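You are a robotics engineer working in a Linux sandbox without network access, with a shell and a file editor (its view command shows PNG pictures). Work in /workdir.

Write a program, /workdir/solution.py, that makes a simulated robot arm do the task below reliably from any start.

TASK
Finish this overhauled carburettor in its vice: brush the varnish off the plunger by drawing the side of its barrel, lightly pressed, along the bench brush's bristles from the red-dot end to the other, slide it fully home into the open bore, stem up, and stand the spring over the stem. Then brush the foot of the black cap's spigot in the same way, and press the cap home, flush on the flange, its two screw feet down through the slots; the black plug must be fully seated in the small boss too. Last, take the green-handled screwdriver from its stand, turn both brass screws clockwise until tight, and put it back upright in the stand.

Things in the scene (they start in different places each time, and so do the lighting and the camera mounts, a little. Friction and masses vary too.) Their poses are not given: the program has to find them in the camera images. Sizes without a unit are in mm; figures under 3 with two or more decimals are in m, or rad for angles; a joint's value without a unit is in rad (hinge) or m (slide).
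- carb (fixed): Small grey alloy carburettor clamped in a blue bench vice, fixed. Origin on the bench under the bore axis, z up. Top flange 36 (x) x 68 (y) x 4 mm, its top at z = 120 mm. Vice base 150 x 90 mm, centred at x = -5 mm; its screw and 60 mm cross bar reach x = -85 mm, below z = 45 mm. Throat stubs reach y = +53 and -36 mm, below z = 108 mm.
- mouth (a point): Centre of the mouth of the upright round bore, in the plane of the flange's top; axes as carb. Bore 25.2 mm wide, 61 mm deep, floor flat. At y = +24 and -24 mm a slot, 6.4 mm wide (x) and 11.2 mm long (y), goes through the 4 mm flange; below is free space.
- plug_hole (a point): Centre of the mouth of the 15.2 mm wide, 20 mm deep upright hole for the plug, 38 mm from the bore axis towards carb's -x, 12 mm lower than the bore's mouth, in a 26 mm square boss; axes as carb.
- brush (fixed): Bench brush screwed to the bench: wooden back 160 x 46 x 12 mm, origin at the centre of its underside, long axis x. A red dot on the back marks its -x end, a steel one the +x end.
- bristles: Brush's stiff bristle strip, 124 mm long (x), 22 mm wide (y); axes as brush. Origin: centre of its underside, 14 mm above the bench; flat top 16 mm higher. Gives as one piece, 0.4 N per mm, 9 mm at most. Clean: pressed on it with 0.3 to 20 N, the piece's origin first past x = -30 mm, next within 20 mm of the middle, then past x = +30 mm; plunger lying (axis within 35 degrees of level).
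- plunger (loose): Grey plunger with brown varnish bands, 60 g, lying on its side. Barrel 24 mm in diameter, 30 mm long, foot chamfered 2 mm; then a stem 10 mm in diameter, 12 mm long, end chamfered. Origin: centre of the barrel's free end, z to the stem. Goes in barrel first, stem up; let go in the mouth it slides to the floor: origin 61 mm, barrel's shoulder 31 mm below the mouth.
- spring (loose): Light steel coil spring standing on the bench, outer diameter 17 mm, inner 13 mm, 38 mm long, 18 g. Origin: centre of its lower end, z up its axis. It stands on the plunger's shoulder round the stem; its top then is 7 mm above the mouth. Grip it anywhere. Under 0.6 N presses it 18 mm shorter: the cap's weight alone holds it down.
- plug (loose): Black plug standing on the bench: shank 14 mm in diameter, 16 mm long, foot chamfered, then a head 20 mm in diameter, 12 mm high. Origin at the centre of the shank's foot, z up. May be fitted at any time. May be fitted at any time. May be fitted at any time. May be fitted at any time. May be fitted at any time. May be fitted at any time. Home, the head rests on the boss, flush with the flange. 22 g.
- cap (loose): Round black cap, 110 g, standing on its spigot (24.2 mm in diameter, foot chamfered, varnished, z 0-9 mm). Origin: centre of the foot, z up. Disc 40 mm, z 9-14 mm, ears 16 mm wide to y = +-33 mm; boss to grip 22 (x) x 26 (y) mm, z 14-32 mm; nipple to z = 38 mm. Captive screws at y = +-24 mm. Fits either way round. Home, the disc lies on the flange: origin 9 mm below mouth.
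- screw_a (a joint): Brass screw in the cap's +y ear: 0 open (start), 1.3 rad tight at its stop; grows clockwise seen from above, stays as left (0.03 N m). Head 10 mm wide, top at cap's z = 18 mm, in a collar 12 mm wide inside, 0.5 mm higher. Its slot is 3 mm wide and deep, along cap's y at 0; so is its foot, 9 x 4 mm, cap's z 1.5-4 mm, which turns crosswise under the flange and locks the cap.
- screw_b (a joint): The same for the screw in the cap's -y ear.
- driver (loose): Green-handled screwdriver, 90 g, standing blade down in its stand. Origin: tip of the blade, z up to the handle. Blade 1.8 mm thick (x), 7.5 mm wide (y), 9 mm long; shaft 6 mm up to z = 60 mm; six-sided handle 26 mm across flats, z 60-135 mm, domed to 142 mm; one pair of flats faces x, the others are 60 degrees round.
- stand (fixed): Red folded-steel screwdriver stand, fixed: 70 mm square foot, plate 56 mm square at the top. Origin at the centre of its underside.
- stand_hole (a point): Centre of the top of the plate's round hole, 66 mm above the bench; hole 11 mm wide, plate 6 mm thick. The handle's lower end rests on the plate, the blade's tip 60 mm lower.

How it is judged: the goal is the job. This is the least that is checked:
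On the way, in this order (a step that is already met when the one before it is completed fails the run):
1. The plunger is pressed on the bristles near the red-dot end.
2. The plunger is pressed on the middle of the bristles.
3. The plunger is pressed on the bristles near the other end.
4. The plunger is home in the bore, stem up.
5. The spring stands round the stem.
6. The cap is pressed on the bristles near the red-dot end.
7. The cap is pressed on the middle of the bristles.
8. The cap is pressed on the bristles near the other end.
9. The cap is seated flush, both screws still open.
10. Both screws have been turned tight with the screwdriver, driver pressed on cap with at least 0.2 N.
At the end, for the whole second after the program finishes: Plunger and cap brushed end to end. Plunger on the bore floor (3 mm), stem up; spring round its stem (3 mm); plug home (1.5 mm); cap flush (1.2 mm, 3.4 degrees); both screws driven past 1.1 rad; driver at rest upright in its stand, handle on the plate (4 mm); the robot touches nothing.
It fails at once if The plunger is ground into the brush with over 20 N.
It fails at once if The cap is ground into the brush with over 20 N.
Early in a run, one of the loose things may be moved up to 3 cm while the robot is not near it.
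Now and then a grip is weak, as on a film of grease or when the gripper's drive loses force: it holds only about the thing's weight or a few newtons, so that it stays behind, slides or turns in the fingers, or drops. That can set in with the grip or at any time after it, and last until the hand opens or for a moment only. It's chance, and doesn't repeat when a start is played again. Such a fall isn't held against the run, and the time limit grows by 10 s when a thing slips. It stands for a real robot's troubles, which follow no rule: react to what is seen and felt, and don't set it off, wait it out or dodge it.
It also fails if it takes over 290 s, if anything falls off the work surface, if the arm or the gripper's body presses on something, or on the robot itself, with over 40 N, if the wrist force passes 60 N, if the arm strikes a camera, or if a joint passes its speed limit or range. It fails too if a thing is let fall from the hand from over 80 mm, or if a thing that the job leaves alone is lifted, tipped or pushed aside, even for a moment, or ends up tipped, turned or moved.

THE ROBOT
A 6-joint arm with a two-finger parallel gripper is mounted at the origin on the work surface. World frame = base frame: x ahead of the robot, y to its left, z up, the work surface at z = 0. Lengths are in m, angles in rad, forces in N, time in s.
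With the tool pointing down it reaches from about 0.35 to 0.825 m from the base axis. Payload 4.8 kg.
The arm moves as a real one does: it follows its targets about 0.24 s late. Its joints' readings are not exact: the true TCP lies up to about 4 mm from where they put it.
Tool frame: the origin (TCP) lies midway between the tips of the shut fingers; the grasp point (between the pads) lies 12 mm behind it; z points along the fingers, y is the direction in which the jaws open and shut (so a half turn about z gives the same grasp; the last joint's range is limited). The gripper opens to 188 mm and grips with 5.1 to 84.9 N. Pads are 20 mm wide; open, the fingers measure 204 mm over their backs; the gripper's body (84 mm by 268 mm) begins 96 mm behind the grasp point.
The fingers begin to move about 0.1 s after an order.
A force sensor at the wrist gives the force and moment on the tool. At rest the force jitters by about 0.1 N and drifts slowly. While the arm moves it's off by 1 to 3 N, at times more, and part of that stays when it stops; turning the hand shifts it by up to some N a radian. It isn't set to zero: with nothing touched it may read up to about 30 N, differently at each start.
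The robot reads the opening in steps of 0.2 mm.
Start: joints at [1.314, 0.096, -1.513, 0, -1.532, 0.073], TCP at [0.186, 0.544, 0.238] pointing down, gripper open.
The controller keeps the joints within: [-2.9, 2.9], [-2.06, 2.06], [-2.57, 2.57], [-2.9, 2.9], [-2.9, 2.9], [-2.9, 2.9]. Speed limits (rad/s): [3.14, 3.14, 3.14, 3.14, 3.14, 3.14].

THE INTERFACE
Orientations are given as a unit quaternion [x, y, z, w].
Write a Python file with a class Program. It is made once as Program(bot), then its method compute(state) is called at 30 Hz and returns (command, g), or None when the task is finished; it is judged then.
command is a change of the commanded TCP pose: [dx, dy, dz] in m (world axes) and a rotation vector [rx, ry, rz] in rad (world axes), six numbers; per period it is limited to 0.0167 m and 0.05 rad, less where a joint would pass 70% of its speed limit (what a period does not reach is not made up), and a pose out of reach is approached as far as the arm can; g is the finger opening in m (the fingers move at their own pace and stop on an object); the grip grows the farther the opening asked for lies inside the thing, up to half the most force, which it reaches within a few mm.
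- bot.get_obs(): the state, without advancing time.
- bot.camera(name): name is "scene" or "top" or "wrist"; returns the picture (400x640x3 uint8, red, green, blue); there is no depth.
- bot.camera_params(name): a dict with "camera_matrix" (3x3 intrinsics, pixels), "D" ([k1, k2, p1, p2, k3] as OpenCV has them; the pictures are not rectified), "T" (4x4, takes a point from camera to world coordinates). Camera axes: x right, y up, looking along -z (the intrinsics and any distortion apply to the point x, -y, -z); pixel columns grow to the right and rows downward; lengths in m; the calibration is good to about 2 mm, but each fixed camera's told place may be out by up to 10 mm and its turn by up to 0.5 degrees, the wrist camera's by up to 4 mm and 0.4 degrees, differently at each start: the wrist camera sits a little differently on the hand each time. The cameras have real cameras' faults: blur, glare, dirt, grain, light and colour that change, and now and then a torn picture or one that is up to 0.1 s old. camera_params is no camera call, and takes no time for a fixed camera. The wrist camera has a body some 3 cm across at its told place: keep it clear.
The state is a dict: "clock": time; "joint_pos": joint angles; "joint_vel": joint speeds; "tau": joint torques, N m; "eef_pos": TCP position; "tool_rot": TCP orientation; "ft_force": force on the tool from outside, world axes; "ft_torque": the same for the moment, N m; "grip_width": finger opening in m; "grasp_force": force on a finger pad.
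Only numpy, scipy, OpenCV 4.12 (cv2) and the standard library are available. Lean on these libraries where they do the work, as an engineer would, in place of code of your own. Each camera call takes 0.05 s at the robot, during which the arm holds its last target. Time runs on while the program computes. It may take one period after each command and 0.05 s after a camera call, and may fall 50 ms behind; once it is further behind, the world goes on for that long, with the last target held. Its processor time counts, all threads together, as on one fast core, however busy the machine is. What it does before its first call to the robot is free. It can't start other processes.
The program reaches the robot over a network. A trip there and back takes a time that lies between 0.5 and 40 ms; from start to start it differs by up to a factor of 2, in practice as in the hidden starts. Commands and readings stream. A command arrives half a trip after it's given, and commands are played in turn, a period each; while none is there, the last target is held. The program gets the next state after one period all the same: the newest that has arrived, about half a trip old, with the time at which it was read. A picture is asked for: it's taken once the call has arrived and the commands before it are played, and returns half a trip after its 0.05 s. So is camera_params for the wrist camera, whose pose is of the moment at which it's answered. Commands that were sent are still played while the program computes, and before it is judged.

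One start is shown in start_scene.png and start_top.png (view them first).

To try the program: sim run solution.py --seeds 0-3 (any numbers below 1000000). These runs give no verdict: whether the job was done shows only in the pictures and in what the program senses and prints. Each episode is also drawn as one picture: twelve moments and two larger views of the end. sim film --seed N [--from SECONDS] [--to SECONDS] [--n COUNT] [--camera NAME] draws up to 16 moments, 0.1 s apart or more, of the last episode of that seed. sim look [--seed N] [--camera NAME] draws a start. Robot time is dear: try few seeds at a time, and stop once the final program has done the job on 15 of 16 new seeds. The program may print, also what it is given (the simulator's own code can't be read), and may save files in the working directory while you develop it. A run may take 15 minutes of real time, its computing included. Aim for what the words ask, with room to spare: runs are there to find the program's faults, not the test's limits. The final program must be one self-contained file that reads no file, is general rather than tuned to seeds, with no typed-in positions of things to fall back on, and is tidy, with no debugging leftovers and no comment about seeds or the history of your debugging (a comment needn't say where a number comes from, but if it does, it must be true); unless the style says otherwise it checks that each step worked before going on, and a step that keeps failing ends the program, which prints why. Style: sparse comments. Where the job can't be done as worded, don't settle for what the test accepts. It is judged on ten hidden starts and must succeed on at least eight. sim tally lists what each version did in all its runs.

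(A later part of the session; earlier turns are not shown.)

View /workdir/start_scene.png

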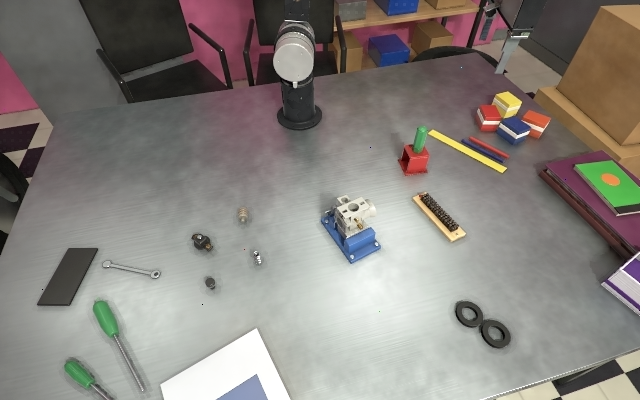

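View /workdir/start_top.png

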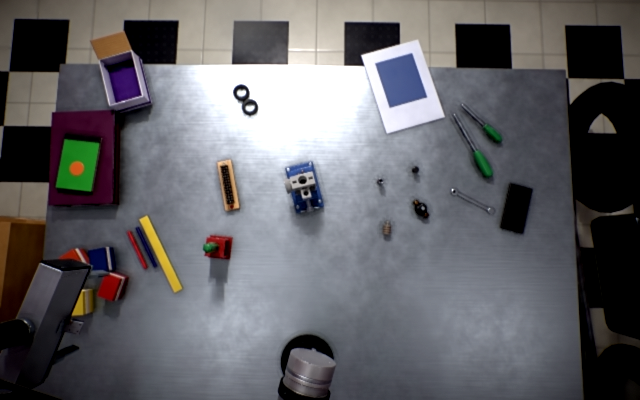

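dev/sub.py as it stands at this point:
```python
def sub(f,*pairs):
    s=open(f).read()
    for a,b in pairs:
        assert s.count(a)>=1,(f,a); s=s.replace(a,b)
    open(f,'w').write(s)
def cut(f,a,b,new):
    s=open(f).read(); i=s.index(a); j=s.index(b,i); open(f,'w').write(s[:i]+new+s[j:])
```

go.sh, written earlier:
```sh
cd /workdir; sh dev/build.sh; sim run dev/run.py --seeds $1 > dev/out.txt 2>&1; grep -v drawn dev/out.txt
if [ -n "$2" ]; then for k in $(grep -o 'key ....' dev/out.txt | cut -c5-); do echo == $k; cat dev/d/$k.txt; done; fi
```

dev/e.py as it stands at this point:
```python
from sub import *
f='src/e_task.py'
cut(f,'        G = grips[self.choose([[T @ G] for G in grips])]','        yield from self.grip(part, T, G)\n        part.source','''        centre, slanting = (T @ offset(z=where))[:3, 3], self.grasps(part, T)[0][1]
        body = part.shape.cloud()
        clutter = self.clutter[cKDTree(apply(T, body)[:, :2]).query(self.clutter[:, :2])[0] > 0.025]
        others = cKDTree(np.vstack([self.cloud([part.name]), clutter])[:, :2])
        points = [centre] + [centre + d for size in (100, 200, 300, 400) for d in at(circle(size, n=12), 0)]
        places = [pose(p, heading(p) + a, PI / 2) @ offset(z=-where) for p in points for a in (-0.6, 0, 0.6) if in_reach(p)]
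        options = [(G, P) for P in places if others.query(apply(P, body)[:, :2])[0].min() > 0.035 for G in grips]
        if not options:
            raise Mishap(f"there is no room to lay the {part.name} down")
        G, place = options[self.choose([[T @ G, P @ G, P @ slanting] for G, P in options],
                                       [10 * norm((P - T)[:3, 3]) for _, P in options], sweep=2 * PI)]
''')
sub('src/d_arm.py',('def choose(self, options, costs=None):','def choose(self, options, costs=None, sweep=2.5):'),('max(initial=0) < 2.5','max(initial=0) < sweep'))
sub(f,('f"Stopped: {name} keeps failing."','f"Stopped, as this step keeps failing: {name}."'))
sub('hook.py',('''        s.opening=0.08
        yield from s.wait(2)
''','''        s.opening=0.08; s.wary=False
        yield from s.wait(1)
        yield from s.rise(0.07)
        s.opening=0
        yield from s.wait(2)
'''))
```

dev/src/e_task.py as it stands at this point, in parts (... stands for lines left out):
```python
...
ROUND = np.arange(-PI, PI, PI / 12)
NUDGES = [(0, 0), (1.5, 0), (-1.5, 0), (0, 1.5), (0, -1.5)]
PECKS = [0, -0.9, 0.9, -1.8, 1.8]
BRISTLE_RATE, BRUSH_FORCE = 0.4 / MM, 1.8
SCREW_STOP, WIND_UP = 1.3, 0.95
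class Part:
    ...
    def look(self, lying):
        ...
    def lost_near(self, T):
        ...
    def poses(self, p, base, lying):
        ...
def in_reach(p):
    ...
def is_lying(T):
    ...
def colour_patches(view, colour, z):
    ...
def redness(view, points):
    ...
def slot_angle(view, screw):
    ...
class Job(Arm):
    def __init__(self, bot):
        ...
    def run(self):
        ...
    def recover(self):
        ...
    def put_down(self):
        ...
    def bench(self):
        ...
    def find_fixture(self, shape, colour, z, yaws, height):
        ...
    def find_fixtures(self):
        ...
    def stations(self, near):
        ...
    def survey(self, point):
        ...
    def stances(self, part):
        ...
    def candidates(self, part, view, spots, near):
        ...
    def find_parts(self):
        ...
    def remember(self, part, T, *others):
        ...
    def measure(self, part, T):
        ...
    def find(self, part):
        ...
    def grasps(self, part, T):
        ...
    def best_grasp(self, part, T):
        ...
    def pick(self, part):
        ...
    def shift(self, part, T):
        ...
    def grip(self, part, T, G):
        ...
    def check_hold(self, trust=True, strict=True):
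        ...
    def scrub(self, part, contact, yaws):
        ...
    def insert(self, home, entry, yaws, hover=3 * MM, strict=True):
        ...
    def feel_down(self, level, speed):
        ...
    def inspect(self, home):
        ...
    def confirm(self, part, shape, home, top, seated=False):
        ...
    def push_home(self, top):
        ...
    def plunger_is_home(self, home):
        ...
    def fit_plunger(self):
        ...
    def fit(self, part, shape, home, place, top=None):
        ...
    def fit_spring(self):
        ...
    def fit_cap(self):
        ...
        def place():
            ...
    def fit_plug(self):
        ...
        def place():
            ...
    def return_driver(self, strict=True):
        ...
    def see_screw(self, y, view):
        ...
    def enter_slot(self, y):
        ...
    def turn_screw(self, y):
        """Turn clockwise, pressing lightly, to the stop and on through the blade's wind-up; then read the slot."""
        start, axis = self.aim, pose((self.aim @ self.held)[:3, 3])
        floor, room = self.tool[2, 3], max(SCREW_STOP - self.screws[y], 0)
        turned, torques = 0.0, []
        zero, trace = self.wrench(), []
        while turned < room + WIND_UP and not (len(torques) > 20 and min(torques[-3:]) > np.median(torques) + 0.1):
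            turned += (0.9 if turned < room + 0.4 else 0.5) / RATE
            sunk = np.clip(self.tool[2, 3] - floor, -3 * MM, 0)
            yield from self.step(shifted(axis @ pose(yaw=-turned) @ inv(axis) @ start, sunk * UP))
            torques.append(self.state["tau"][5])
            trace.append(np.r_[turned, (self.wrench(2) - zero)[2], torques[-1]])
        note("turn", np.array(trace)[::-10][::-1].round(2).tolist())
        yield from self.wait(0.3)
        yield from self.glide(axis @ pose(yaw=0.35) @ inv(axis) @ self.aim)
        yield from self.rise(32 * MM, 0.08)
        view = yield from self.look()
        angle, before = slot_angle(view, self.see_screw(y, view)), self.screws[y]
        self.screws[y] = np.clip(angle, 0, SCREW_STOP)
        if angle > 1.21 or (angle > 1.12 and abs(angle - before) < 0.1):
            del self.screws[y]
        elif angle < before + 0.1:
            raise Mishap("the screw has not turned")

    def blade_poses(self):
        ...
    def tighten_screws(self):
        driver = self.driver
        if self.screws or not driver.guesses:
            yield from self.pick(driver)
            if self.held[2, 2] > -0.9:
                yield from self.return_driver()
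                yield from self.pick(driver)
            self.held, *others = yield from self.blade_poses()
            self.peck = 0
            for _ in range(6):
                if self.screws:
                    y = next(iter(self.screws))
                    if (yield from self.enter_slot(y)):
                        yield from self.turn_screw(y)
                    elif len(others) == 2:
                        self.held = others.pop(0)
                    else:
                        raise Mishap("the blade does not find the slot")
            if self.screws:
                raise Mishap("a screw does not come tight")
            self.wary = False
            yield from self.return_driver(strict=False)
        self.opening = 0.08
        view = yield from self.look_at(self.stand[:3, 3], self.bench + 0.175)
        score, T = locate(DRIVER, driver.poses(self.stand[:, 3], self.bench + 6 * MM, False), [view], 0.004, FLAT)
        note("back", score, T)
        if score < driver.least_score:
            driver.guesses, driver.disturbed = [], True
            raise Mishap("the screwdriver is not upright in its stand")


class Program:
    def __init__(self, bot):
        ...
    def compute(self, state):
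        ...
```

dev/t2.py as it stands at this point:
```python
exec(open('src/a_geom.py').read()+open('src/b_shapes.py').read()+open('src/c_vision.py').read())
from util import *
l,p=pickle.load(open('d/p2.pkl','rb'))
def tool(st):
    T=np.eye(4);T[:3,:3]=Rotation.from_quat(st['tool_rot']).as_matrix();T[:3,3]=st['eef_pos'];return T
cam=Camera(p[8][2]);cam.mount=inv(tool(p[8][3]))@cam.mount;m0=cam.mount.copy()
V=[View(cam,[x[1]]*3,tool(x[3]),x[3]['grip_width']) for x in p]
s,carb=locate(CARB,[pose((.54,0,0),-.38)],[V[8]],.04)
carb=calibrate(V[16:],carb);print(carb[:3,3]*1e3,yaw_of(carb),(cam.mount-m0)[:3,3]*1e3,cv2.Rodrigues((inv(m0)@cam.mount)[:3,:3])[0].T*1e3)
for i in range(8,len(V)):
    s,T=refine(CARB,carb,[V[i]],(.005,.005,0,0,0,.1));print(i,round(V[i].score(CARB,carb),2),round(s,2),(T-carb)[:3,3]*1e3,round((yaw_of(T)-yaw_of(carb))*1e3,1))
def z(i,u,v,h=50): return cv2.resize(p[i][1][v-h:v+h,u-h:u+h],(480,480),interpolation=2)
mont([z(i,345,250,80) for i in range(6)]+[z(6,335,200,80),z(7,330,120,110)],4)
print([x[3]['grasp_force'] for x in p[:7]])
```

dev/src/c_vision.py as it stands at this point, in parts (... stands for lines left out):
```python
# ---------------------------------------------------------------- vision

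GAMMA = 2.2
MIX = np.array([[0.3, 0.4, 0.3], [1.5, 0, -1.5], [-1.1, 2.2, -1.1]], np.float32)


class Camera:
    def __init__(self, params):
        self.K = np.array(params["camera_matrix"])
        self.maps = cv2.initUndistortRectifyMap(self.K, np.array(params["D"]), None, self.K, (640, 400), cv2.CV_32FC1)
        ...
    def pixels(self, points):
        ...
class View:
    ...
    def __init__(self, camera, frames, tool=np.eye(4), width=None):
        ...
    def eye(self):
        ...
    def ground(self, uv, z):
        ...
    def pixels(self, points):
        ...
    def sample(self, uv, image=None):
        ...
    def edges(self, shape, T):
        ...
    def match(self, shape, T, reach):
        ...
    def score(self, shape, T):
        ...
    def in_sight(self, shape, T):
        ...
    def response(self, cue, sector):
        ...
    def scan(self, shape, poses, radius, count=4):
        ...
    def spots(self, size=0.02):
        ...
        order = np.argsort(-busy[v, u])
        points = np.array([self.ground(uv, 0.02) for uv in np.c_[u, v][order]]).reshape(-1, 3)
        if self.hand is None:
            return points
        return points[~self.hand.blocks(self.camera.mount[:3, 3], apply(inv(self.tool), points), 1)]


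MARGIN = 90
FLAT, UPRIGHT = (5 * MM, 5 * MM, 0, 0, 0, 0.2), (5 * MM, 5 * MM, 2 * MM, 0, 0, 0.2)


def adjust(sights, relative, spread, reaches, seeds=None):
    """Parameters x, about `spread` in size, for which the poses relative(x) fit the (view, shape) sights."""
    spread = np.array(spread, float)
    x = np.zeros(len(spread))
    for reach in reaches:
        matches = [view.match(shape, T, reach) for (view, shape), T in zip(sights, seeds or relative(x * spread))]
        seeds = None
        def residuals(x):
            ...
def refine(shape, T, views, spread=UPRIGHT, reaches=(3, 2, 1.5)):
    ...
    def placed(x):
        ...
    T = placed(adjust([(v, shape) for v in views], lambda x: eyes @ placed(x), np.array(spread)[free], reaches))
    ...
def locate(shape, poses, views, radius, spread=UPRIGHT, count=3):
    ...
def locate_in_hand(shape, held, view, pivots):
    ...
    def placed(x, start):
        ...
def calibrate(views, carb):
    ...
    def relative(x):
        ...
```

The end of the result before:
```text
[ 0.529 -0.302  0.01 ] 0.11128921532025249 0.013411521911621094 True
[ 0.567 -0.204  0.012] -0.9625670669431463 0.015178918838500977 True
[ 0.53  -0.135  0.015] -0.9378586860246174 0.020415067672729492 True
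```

```bash
cd /workdir/dev && sh go.sh 9,11,13,16; for k in c00a 27b1 cda4; do grep -A32 INJECT d/$k.txt | cut -c1-200; done
```

```text
seed 9: ran (217.38 s, 8.0 s of it while the program computed)
  peaks (forces smoothed over 0.04 s; joint_speed as a share of its limit): {'wrist_N': 10.36, 'joint_speed': 0.52}
  printed:
    key c00a
    INJECT spring 59.7833
    62 s, the spring: the spring has left the fingers
    87 s, the spring: the fingers missed the spring
    148 s, the plug: the grip on the plug has slackened
    Done after 216 s.
seed 11: ran (197.87 s, 6.59 s of it while the program computed)
  peaks (forces smoothed over 0.04 s; joint_speed as a share of its limit): {'wrist_N': 13.86, 'joint_speed': 0.54}
  printed:
    key 27b1
    25 s, the plunger: the grip on the plunger has slackened
    114 s, the plug: the grip on the plug has slackened
    148 s, the screws: the grip on the driver has slackened
    Done after 196 s.
seed 13: ran (232.97 s, 7.59 s of it while the program computed)
  peaks (forces smoothed over 0.04 s; joint_speed as a share of its limit): {'wrist_N': 11.1, 'joint_speed': 0.54}
  printed:
    key cda4
    103 s, the plug: the grip on the plug has slackened
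    131 s, the screws: the grip on the driver has slackened
    INJECT driver 146.0583
    148 s, the screws: the driver has left the fingers
    Done after 231 s.
seed 16: ran (173.0 s, 6.02 s of it while the program computed)
  peaks (forces smoothed over 0.04 s; joint_speed as a share of its limit): {'wrist_N': 12.27, 'joint_speed': 0.55}
  printed:
    key 610a
    103 s, the plug: the grip on the plug has slackened
    Done after 172 s.
4 run
** INJECT spring 59.7833
** 62 s, the spring: the spring has left the fingers
64.7 v21 survey spring [[0.569 <[ 576.49 -307.11    9.88] y-0.505 z0.00>] [0.566 <[ 576.54 -307.14    9.88] y-0.505 z0.00>] [0.529 <[ 599.01 -319.41    1.68] y0.061 z1.00>] [0.52 <[ 586.62 -312.24    
66.9 v22 first spring [[0.526 <[ 581.7  -308.33    1.68] y-0.072 z1.00>] [0.508 <[ 607.5  -323.43    9.88] y-3.649 z0.00>]]
68.5 v23 second spring 0.507 <[ 611.01 -325.64    9.88] y-3.656 z0.00>
72.2 v23 grip spring 0.0156 42.6 [-0.41  0.    0.49]
81.8 v24 first spring [[0.578 <[ 571.87 -308.18    1.68] y0.015 z1.00>] [0.446 <[ 582.47 -307.99    9.88] y-2.942 z0.00>]]
83.3 v25 second spring 0.451 <[ 571.8  -308.21    1.68] y0.038 z1.00>
86.5 v25 grip spring 0.0076 0 [-0.42  0.    0.48]
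** 87 s, the spring: the fingers missed the spring
89.2 v26 survey spring [[0.58 <[ 577.8  -307.66    9.88] y-2.948 z0.00>] [0.471 <[ 570.5  -309.74    1.68] y0.012 z1.00>] [0.468 <[ 535.81 -450.41    9.88] y-1.961 z0.00>] [0.444 <[ 717.44 -255.88    
91.5 v27 first spring [[0.43 <[ 546.44 -312.64    1.68] y0.167 z1.00>] [0.495 <[ 534.53 -315.76    9.88] y0.222 z0.00>]]
92.9 v28 second spring 0.449 <[ 539.01 -315.13    9.88] y0.184 z0.00>
97.2 v28 grip spring 0.0154 42.1 [0.2  0.   0.44]
98.4 v29 hold spring 0.454 0.645 1.67 [0.   0.   2.32] 2.01e-05 42.1
102.7 v30 hold spring 0.536 0.548 0.233 [0.   0.   0.32] 1.62e-05 42.1
102.7 v30 carb 0.718 [ 0.37 -0.27  0.2 ]
104.8 v30 feel [0.3 -0.1 0.3] 0.000816 [ 0.22 -0.49]
105.6 v30 feel [0.2 0.1 -0.2] 0.00166 [ 0.21 -0.44]
105.6 v30 seat 0 False
105.6 v30 insert spring (0, 0) 0.00166 [ 0.21 -0.44]
109.5 v32 inspect spring [[0.901 [-0.28  0.88 -2.03]] [0.901 [-0.27  0.91 -1.68]] [0.893 [-0.25  0.96 -1.18]]] -0.000576
112.9 v33 first cap [[0.766 <[ 558.07 -198.1     1.68] y0.253 z1.00>]]
114.4 v34 second cap 0.733 <[ 558.1  -198.16    1.68] y0.253 z1.00>
117.7 v34 grip cap 0.0217 42.4 [-0.41  0.    0.48]
118.8 v35 hold cap 0.638 0.678 0.789 [-0.    1.1  -0.73] 0.0222 42.4
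123.2 v36 hold cap 0.587 0.587 0.343 [-0.    0.55 -0.46] 0.0171 42.4
124.7 v36 brush 1.06 0.00168
129.4 v37 hold cap 0.652 0.682 0.705 [-0.    1.02 -0.63] 0.0253 42.4
129.4 v37 brushed 2.29
132.6 v38 hold cap 0.689 0.695 0.125 [-0.    0.21 -0.45] 0.00576 42.4
135.5 v38 feel [-0.2 -0 0.3] 0.000842 [ 0.23 -0.21]
135.8 v38 feel [-0 0.1 -0] 0.000482 [ 0.24 -0.21]
** INJECT driver 146.0583
** 148 s, the screws: the driver has left the fingers
150.7 v45 survey driver [[0.565 <[ 641.61 -166.79   14.81] y-3.345 z0.00>] [0.414 <[ 451.04 -127.1    14.81] y-0.209 z0.00>] [0.356 <[ 663.92 -171.31   14.81] y-3.342 z0.00>] [0.294 <[ 575.39 -160.46 
153.2 v46 first driver [[0.387 <[ 553.85 -148.65    1.81] y-0.021 z1.00>] [0.508 <[ 642.04 -167.17   14.81] y-3.348 z0.00>]]
154.8 v47 second driver 0.496 <[ 642.08 -167.04   14.81] y-3.348 z0.00>
158.6 v47 grip driver 0.0285 42.4 [-0.25  0.   -0.04]
168.1 v48 first driver [[0.621 <[ 603.86 -142.58    1.81] y0.706 z1.00>] [0.453 <[549.87 -89.8   14.81] y-0.808 z0.00>]]
169.7 v49 second driver 0.47 <[551.24 -88.15  14.81] y-0.828 z0.00>
174.0 v49 grip driver 0.0285 42.3 [-0.25  0.    0.12]
175.2 v50 hold driver 0.472 0.428 0.872 [ 0.02  0.   -0.95] 0.000224 42.3
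180.4 v51 hold driver 0.349 0.44 1.61 [ 0.    0.   -1.78] 6.06e-05 42.3
182.5 v51 feel [-0.2 0 -0] 0.000325 [ 0.1  -0.01]
184.1 v51 feel [0.3 -0.2 -0.3] 0.00124 [ 0.25 -0.19]
185.5 v51 seat 9.25 True
185.5 v51 insert driver (0, 0) 0.000197 [1.41 0.07]
188.7 v52 first driver [[0.913 <[386.85 321.14   7.81] y0.455 z1.00>]]
190.0 v53 second driver 0.787 <[386.94 321.38   7.81] y0.475 z1.00>
193.8 v53 grip driver 0.0257 42.4 [-0.34  0.   -0.07]
194.9 v54 hold driver 0.678 0.667 0.148 [ 0.    0.01 -0.2 ] 8.83e-05 42.4
196.9 v55 blade [0.618 0.206 0.295]
201.1 v56 hold driver 0.48 0.488 0.795 [ 0.    0.   -1.02] 1.82e-05 42.4
201.1 v56 screw 0.941 [ 0.14 -0.31 -0.  ] -0.02
201.1 v56 lateral [0.28 0.29 0.  ] [0 1 0]
203.9 v56 slot 0 6.39 0.00289 0.185
206.9 v56 turn [[0.3 -0.02 0.16] [0.6 0.27 0.17] [0.9 0.05 0.2] [1.2 -0.07 0.19] [1.5 0.4 0.19] [1.76 -0.41 0.2] [1.93 -0.29 0.19] [2.09 -0.36 0.21] [2.26 -0.16 0.23]]
209.2 v57 screw 0.952 [ 0.06 -0.31 -0.  ] 1.34
212.5 v58 hold driver 0.435 0.473 0.755 [ 0.    0.01 -0.97] 5.23e-05 42.4
212.5 v58 screw 0.955 [-1.35 -0.68  0.  ] 0.04
212.5 v58 lateral [0.15 0.12 0.  ] [0 1 0]
215.3 v58 slot 0 6.06 0.00294 0.202
218.3 v58 turn [[0.3 0.11 0.16] [0.6 -0.09 0.18] [0.9 0.25 0.19] [1.2 2.74 0.18] [1.5 2.77 0.19] [1.76 2.66 0.19] [1.93 2.36 0.19] [2.09 1.97 0.21] [2.26 2.04 0.22]]
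220.6 v59 screw 0.952 [-1.21 -0.5   0.  ] 1.34
224.0 v60 hold driver 0.668 0.661 0.771 [ 0.    0.02 -0.99] 0.000152 42.4
```

```bash
cd /workdir/dev && echo '{}' > faults.txt && cat > e.py <<'E'
from sub import *
f='src/e_task.py'
sub(f,('''        zero, trace = self.wrench(), []
''',''),('''            trace.append(np.r_[turned, (self.wrench(2) - zero)[2], torques[-1]])
        note("turn", np.array(trace)[::-10][::-1].round(2).tolist())
''',''))
sub('src/c_vision.py',('''MARGIN = 90
FLAT, UPRIGHT = (5 * MM, 5 * MM, 0, 0, 0, 0.2), (5 * MM, 5 * MM, 2 * MM, 0, 0, 0.2)


''',''),('GAMMA = 2.2\n','GAMMA, MARGIN = 2.2, 90\nFLAT, UPRIGHT = (5 * MM, 5 * MM, 0, 0, 0, 0.2), (5 * MM, 5 * MM, 2 * MM, 0, 0, 0.2)\n'))
E
python3 e.py; cat > final.py <<'E'
import glob,re
parts=[open(f).read().strip('\n') for f in sorted(glob.glob('/workdir/dev/src/*.py'))]
s='\n\n\n'.join(parts)+'\n'
s=re.sub(r'(?m)^ *note\(.*\n','',s)
open('/workdir/solution.py','w').write(s)
E
python3 final.py; cd ..; which pyflakes flake8 black ruff pylint; awk 'length>120{print FILENAME":"NR": "$0}' solution.py; wc solution.py; python3 - <<'E'
import ast,collections
src=open('/workdir/solution.py').read(); t=ast.parse(src)
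for fn in ast.walk(t):
    if isinstance(fn,ast.FunctionDef):
        st={n.id for n in ast.walk(fn) if isinstance(n,ast.Name) and isinstance(n.ctx,ast.Store)}|{a.arg for a in fn.args.args}
        ld={n.id for n in ast.walk(fn) if isinstance(n,ast.Name) and isinstance(n.ctx,ast.Load)}
        if st-ld-{'_','self'}: print(fn.name,st-ld-{'_'})
import re
for n,c in collections.Counter(re.findall(r'\w+',src)).items():
    if c==1 and re.search(r'(def|class) %s\b|^[A-Z_, ]*\b%s\b[A-Z_, ]* =|self\.%s\b|import .*\b%s\b'%(n,n,n,n),src,re.M): print('once',n)
E
```

```text
/bin/pyflakes
solution.py:70: CUES = np.array([[0, 0, 0], [1, 0, 0], [-1, 0, 0], [0, -1, 0], [0, 0, -1], [0, -0.6, 0.8], [0, 0.6, -0.8], [-0.4, -0.9, 0]], np.float32)
solution.py:289:         profile, light = (sum(self.sample(line + k * side, image) for k in (-1, 0, 1)) / 3 for image in (None, self.light))
solution.py:320:             across, lengthwise = (cv2.addWeighted(self.gradient[0], a, self.gradient[1], b, 0) for a, b in ((c, s), (-s, c)))
solution.py:891:             rough = [view.scan(part.look(lying), part.poses(p, self.bench, lying), 0.022 + part.shape.middle[2] * lying / 3, 1)
solution.py:948:         for point in [None, part.last_seen] + self.stations(self.carb[:, 3] if part.last_seen is None else part.last_seen)[:3]:
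solution.py:1006:         places = [pose(p, heading(p) + a, PI / 2) @ offset(z=-where) for p in points for a in (-0.6, 0, 0.6) if in_reach(p)]
 1323  8097 63390 solution.py
tighten_screws {'T'}
once numpy
once Program
once compute
which: no flake8 in (/usr/local/sbin:/usr/local/bin:/usr/sbin:/usr/bin:/sbin:/bin)
which: no black in (/usr/local/sbin:/usr/local/bin:/usr/sbin:/usr/bin:/sbin:/bin)
which: no ruff in (/usr/local/sbin:/usr/local/bin:/usr/sbin:/usr/bin:/sbin:/bin)
which: no pylint in (/usr/local/sbin:/usr/local/bin:/usr/sbin:/usr/bin:/sbin:/bin)
```

```bash
cd /workdir/dev && cat > e.py <<'E'
from sub import *
f='src/e_task.py'
sub('src/b_shapes.py',('[0, 0, -1], [0, -0.6, 0.8], [0, 0.6','[0, 0, -1],\n                 [0, -0.6, 0.8], [0, 0.6')) if 'CUES = ' in open('src/b_shapes.py').read() else print('?')
sub('src/c_vision.py',('for k in (-1, 0, 1)) / 3 for image','for k in (-1, 0, 1)) / 3\n                          for image'),
('(cv2.addWeighted(self.gradient[0], a, self.gradient[1], b, 0) for a, b in','(cv2.addWeighted(self.gradient[0], a, self.gradient[1], b, 0)\n                                  for a, b in'))
sub(f,('''            rough = [view.scan(part.look(lying), part.poses(p, self.bench, lying), 0.022 + part.shape.middle[2] * lying / 3, 1)
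                     for p in spots]
''','''            radius = 0.022 + part.shape.middle[2] * lying / 3
            rough = [view.scan(part.look(lying), part.poses(p, self.bench, lying), radius, 1) for p in spots]
'''),
('''        for point in [None, part.last_seen] + self.stations(self.carb[:, 3] if part.last_seen is None else part.last_seen)[:3]:
''','''        """Try the poses known so far, then search the bench outwards from where the part last was."""
        near = self.carb[:, 3] if part.last_seen is None else part.last_seen
        for point in [None, part.last_seen] + self.stations(near)[:3]:
'''),
('''offset(z=-where) for p in points for a in (-0.6, 0, 0.6) if in_reach(p)]''','''offset(z=-where)
                  for p in points if in_reach(p) for a in (-0.6, 0, 0.6)]'''),
('''        score, T = locate(DRIVER, driver.poses''','''        score, _ = locate(DRIVER, driver.poses'''),
('note("back", score, T)','note("back", score)'))
E
python3 e.py; python3 final.py; cd ..; pyflakes solution.py; awk 'length>120' solution.py; grep -n "#" solution.py; sim run solution.py --seeds 100-103
```

```text
66:# ---------------------------------------------------------------- shapes
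68:# How (brightness, warmth, greenness) change on leaving a patch; ANY takes any change.
214:# ---------------------------------------------------------------- vision
292:        # Blur acts on linear light, so only there does a brightness edge stay in its place.
434:        grown = np.diag([1 + x[10], 1 + x[10], 1, 1])  # bright metal looks a little too wide
444:# ---------------------------------------------------------------- arm
449:OVERHEAD = 0.073  # this far behind a thing, the wrist camera is straight above it
702:# ---------------------------------------------------------------- task
719:    lying: tuple = None  # on its side: the axis' height, and where along it to grip
720:    turns: tuple = None  # the only yaws at which it can be gripped standing
787:        self.screws = {24: 0.0, -24: 0.0}  # the loose ones: place along the cap's y, and angle
835:    # ---- finding things
968:    # ---- handling
1170:    # ---- the steps
1252:            if force < 1.5:  # it may have caught on the slot's edge and then slid in
seed 100: ran (174.45 s, 5.47 s of it while the program computed)
  peaks (forces smoothed over 0.04 s; joint_speed as a share of its limit): {'wrist_N': 15.05, 'joint_speed': 0.54}
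  printed:
    104 s, the plug: the grip on the plug has slackened
    Done after 173 s.
seed 101: ran (192.62 s, 6.62 s of it while the program computed)
  peaks (forces smoothed over 0.04 s; joint_speed as a share of its limit): {'wrist_N': 10.98, 'joint_speed': 0.51}
  printed:
    25 s, the plunger: the grip on the plunger has slackened
    37 s, the plunger: the grip on the plunger has slackened
    127 s, the plug: the grip on the plug has slackened
    Done after 191 s.
seed 102: ran (169.92 s, 5.58 s of it while the program computed)
  peaks (forces smoothed over 0.04 s; joint_speed as a share of its limit): {'wrist_N': 11.32, 'joint_speed': 0.47}
  printed:
    25 s, the plunger: the grip on the plunger has slackened
    Done after 169 s.
seed 103: ran (160.48 s, 5.38 s of it while the program computed)
  peaks (forces smoothed over 0.04 s; joint_speed as a share of its limit): {'wrist_N': 12.25, 'joint_speed': 0.53}
  printed:
    Done after 159 s.
seed 100 drawn, picture: /workdir/pics/film_62_100.png
seed 101 drawn, picture: /workdir/pics/film_62_101.png
seed 102 drawn, picture: /workdir/pics/film_62_102.png
seed 103 drawn, picture: /workdir/pics/film_62_103.png
4 run
```

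View /workdir/pics/film_62_100.png

```bash
cd /workdir; sim run solution.py --seeds 104-107
```

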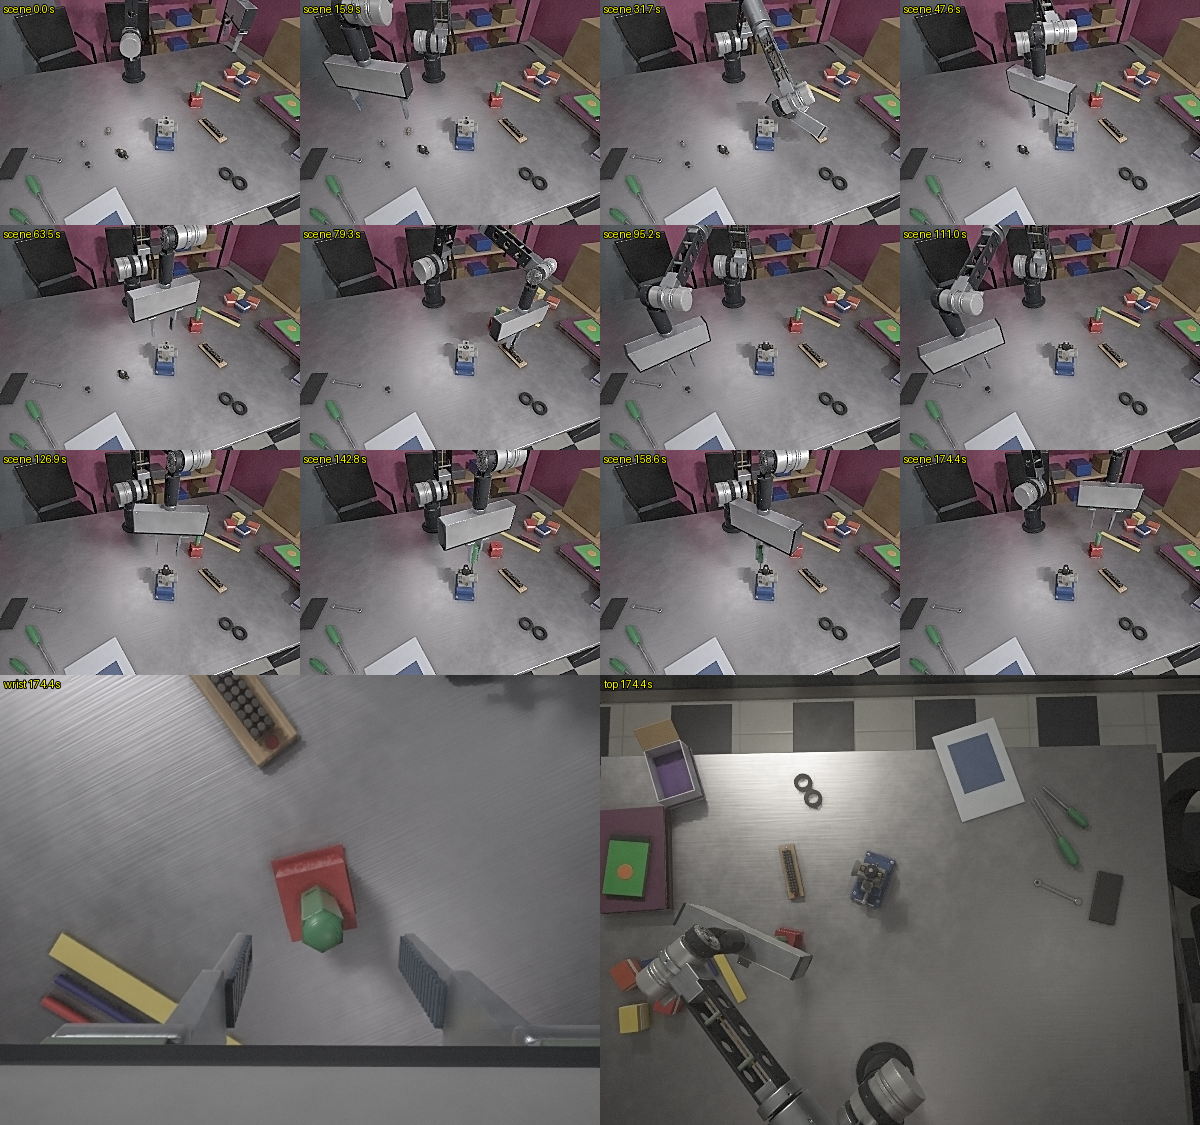

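```text
seed 104: ran (162.18 s, 5.57 s of it while the program computed)
  peaks (forces smoothed over 0.04 s; joint_speed as a share of its limit): {'wrist_N': 10.11, 'joint_speed': 0.54}
  printed:
    Done after 161 s.
seed 105: ran (159.8 s, 5.66 s of it while the program computed)
  peaks (forces smoothed over 0.04 s; joint_speed as a share of its limit): {'wrist_N': 10.34, 'joint_speed': 0.47}
  printed:
    Done after 158 s.
seed 106: ran (213.97 s, 6.16 s of it while the program computed)
  peaks (forces smoothed over 0.04 s; joint_speed as a share of its limit): {'wrist_N': 14.94, 'joint_speed': 0.53}
  printed:
    139 s, the screws: the driver has moved in the fingers
    160 s, the screws: the grip on the driver has slackened
    Done after 213 s.
seed 107: ran (170.67 s, 5.07 s of it while the program computed)
  peaks (forces smoothed over 0.04 s; joint_speed as a share of its limit): {'wrist_N': 10.31, 'joint_speed': 0.5}
  printed:
    123 s, the screws: the grip on the driver has slackened
    Done after 169 s.
seed 104 drawn, picture: /workdir/pics/film_66_104.png
seed 105 drawn, picture: /workdir/pics/film_66_105.png
seed 106 drawn, picture: /workdir/pics/film_66_106.png
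seed 107 drawn, picture: /workdir/pics/film_66_107.png
4 run
```

```bash
cd /workdir; sim film --seed 104 --from 30 --to 92 --n 16 --camera wrist; sim run solution.py --seeds 108-111
```

```text
picture: /workdir/pics/part_4_104.png
seed 108: ran (159.75 s, 5.75 s of it while the program computed)
  peaks (forces smoothed over 0.04 s; joint_speed as a share of its limit): {'wrist_N': 9.87, 'joint_speed': 0.54}
  printed:
    Done after 158 s.
seed 109: ran (162.32 s, 5.43 s of it while the program computed)
  peaks (forces smoothed over 0.04 s; joint_speed as a share of its limit): {'wrist_N': 10.72, 'joint_speed': 0.54}
  printed:
    Done after 161 s.
seed 110: ran (160.67 s, 6.17 s of it while the program computed)
  peaks (forces smoothed over 0.04 s; joint_speed as a share of its limit): {'wrist_N': 10.33, 'joint_speed': 0.53}
  printed:
    Done after 159 s.
seed 111: ran (191.16 s, 6.08 s of it while the program computed)
  peaks (forces smoothed over 0.04 s; joint_speed as a share of its limit): {'wrist_N': 10.85, 'joint_speed': 0.54}
  printed:
    148 s, the screws: the screw has not turned
    Done after 190 s.
seed 108 drawn, picture: /workdir/pics/film_70_108.png
seed 109 drawn, picture: /workdir/pics/film_70_109.png
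seed 110 drawn, picture: /workdir/pics/film_70_110.png
seed 111 drawn, picture: /workdir/pics/film_70_111.png
4 run
```

View /workdir/pics/part_4_104.png

```bash
cd /workdir; sim film --seed 111 --from 126 --to 183 --n 16 --camera wrist; sim run solution.py --seeds 112-115
```

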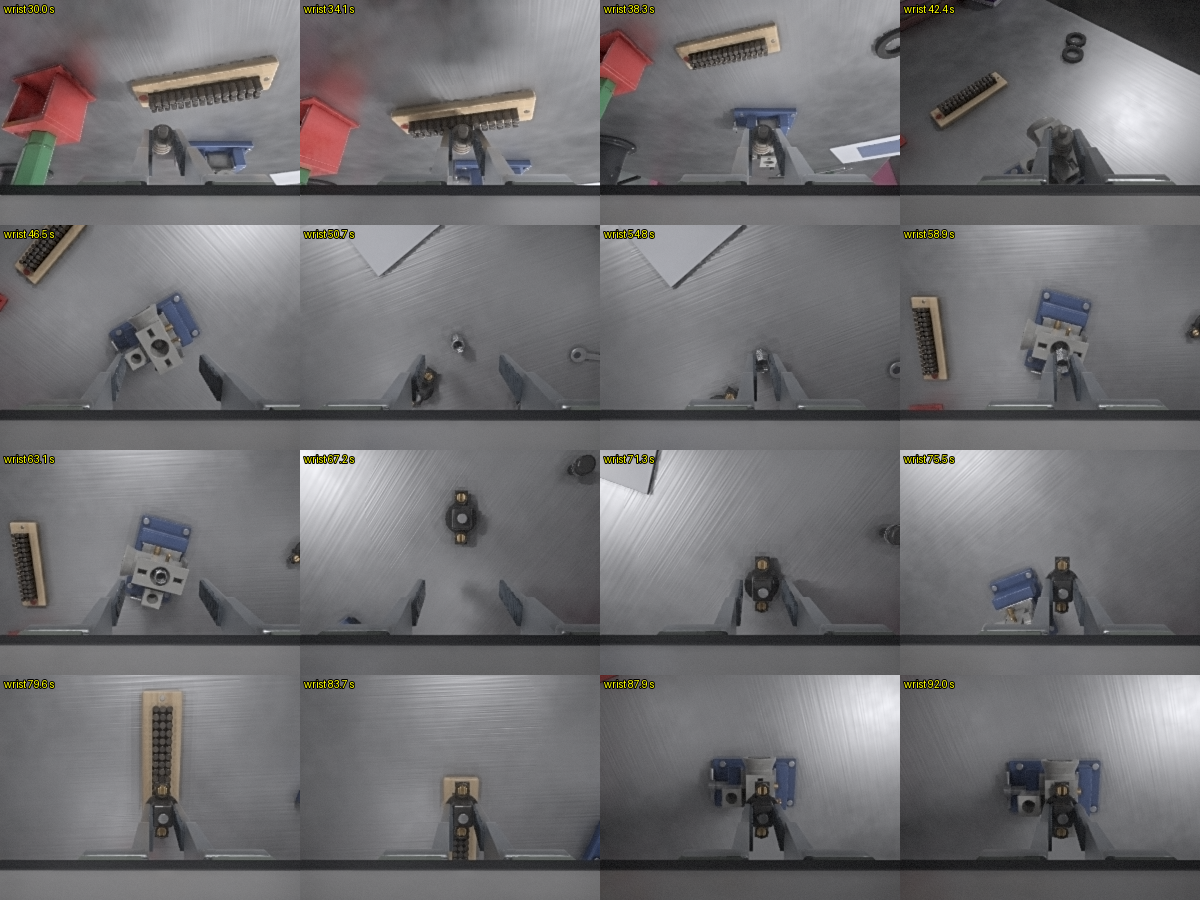

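```text
picture: /workdir/pics/part_5_111.png
seed 112: ran (161.58 s, 5.4 s of it while the program computed)
  peaks (forces smoothed over 0.04 s; joint_speed as a share of its limit): {'wrist_N': 13.42, 'joint_speed': 0.54}
  printed:
    Done after 160 s.
seed 113: ran (172.24 s, 5.57 s of it while the program computed)
  peaks (forces smoothed over 0.04 s; joint_speed as a share of its limit): {'wrist_N': 12.59, 'joint_speed': 0.52}
  printed:
    Done after 171 s.
seed 114: ran (170.32 s, 5.45 s of it while the program computed)
  peaks (forces smoothed over 0.04 s; joint_speed as a share of its limit): {'wrist_N': 10.55, 'joint_speed': 0.53}
  printed:
    122 s, the screws: the grip on the driver has slackened
    Done after 169 s.
seed 115: ran (159.34 s, 5.17 s of it while the program computed)
  peaks (forces smoothed over 0.04 s; joint_speed as a share of its limit): {'wrist_N': 11.8, 'joint_speed': 0.49}
  printed:
    Done after 158 s.
seed 112 drawn, picture: /workdir/pics/film_74_112.png
seed 113 drawn, picture: /workdir/pics/film_74_113.png
seed 114 drawn, picture: /workdir/pics/film_74_114.png
seed 115 drawn, picture: /workdir/pics/film_74_115.png
4 run
```

```bash
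cd /workdir; python3 - <<'E'
import cv2,glob,numpy as np
T=[]
for s in range(100,116):
    im=cv2.imread(sorted(glob.glob(f'pics/film_*_{s}.png'))[-1])
    w=cv2.resize(im[800:1000,220:420],(200,200)); t=cv2.resize(im[520:640,960:1140],(300,200),interpolation=cv2.INTER_CUBIC)
    x=np.hstack([t,w]); cv2.putText(x,str(s),(4,18),0,.6,(0,255,255),2); T.append(x)
cv2.imwrite('dev/a.png',np.vstack([np.hstack(T[i:i+4]) for i in range(0,16,4)]))
E
sim tally | tail -15
```

View /workdir/dev/a.png

View /workdir/pics/part_5_111.png

```text
versions 1-5: 21 runs
version 6, dev/run.py: 1 runs, on seeds 0; peak wrist force 4 N, highest fall 0 mm
version 7, dev/run.py: 1 runs, on seeds 0; peak wrist force 9 N, highest fall 30 mm
version 8, dev/run.py: 3 runs, on seeds 0-2; peak wrist force 10 N, highest fall 24 mm
version 9, dev/run.py: 4 runs, on seeds 0-3; peak wrist force 13 N, highest fall 37 mm
version 10, dev/run.py: 4 runs, on seeds 3-6; peak wrist force 40 N, highest fall 432 mm
version 11, dev/run.py: 4 runs, on seeds 7-10; peak wrist force 14 N, highest fall 30 mm
version 12, dev/run.py: 4 runs, on seeds 8-11; peak wrist force 26 N, highest fall 30 mm
version 13, dev/run.py: 4 runs, on seeds 9-10,12-13; peak wrist force 12 N, highest fall 38 mm
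version 14, dev/run.py: 4 runs, on seeds 10,12-14; peak wrist force 12 N, highest fall 38 mm
version 15, dev/run.py: 4 runs, on seeds 9,11,13,15; peak wrist force 13 N, highest fall 37 mm
version 16, dev/run.py: 4 runs, on seeds 9,11,13,16; peak wrist force 14 N, highest fall 37 mm
version 17, solution.py as it stands: 16 runs, on seeds 100-115; peak wrist force 15 N, highest fall 38 mm
```

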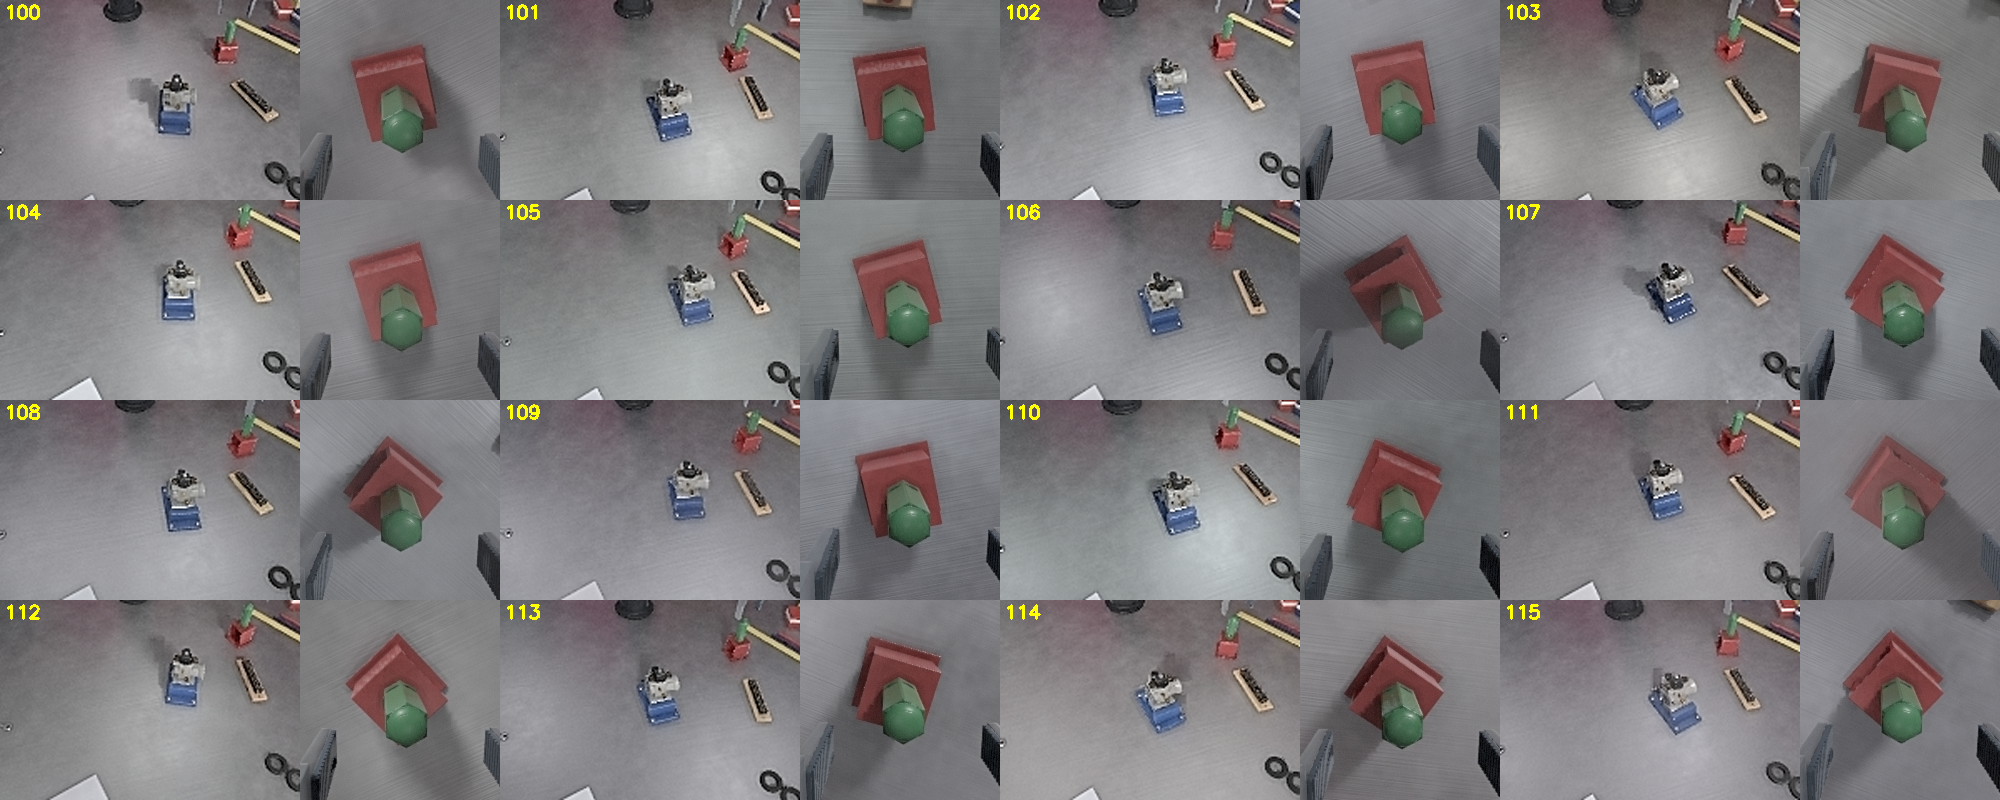

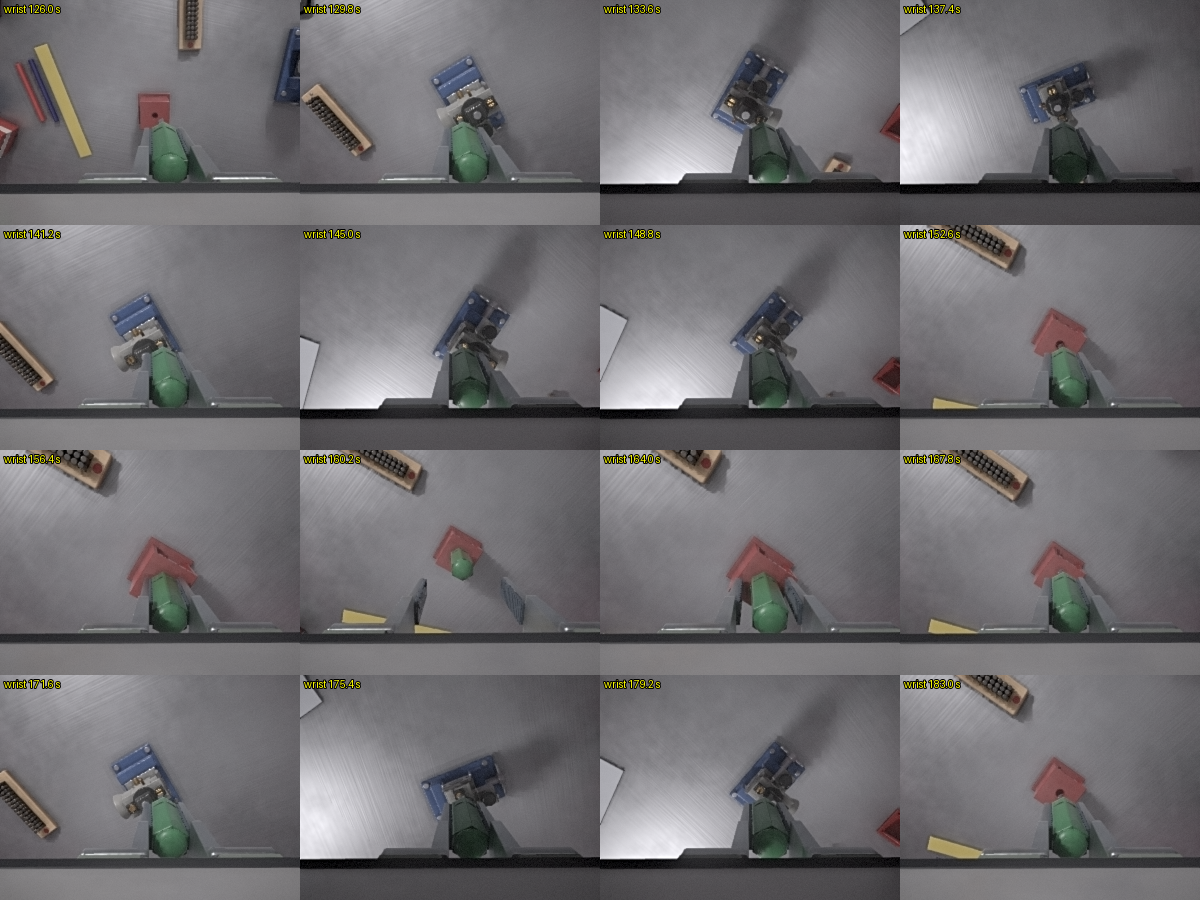

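```bash
cd /workdir; for a in 111:179.2 106:202.6 113:160.6 101:180.8; do s=${a%:*}; t=${a#*:}; sim film --seed $s --from $t --to $(python3 -c "print($t+0.6)") --n 2 --camera wrist; done; python3 -c "
import cv2,glob
for f in sorted(glob.glob('pics/part_[6-9]_*')): print(f,cv2.imread(f).shape)"
```

```text
picture: /workdir/pics/part_6_111.png
picture: /workdir/pics/part_7_106.png
picture: /workdir/pics/part_8_113.png
picture: /workdir/pics/part_9_101.png
pics/part_6_111.png (450, 1200, 3)
pics/part_7_106.png (450, 1200, 3)
pics/part_8_113.png (450, 1200, 3)
pics/part_9_101.png (450, 1200, 3)
```

```bash
cd /workdir; python3 -c "
import cv2,glob,numpy as np
T=[]
for f in sorted(glob.glob('pics/part_[6-9]_*')):
    im=cv2.imread(f); c=im[150:310,230:400].astype(np.float32); c=(255*(c/255)**.6).astype(np.uint8); T.append(cv2.resize(c,None,fx=3,fy=3,interpolation=cv2.INTER_CUBIC))
cv2.imwrite('dev/a.png',np.hstack(T))"
```

View /workdir/dev/a.png

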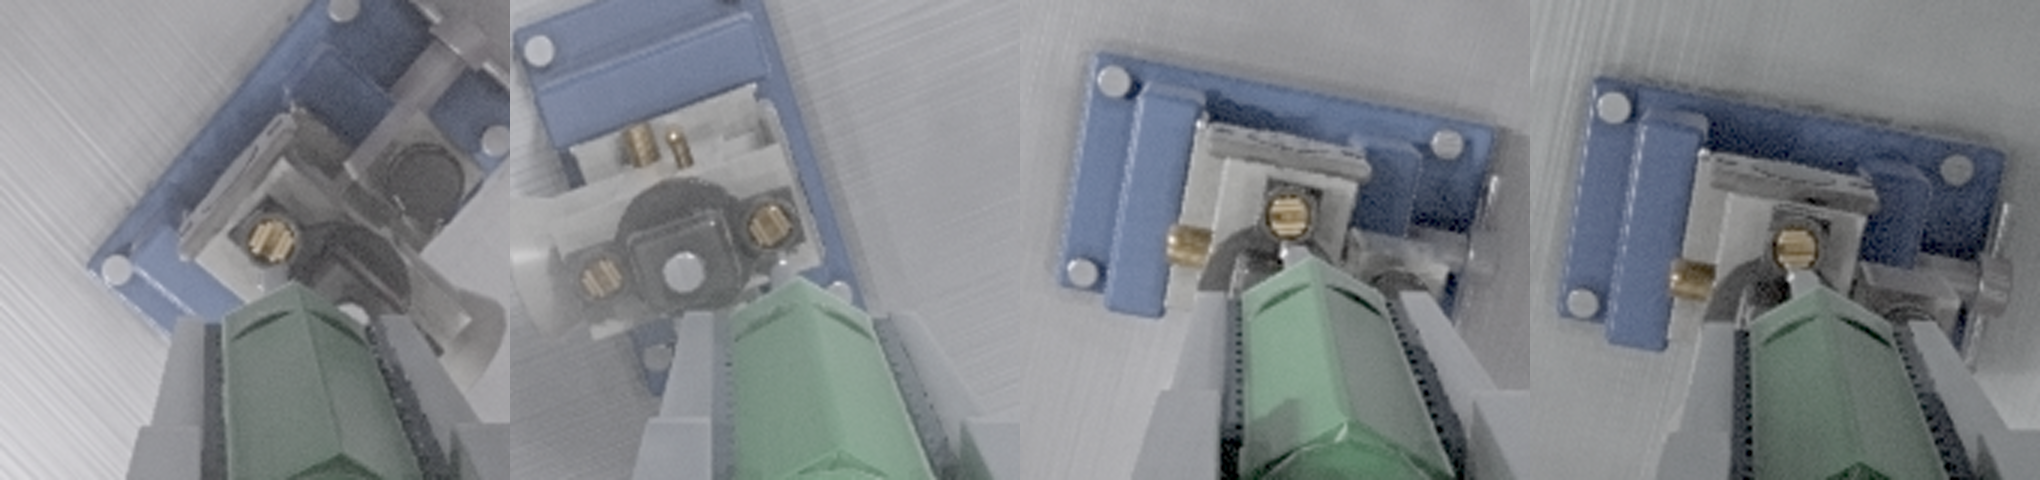

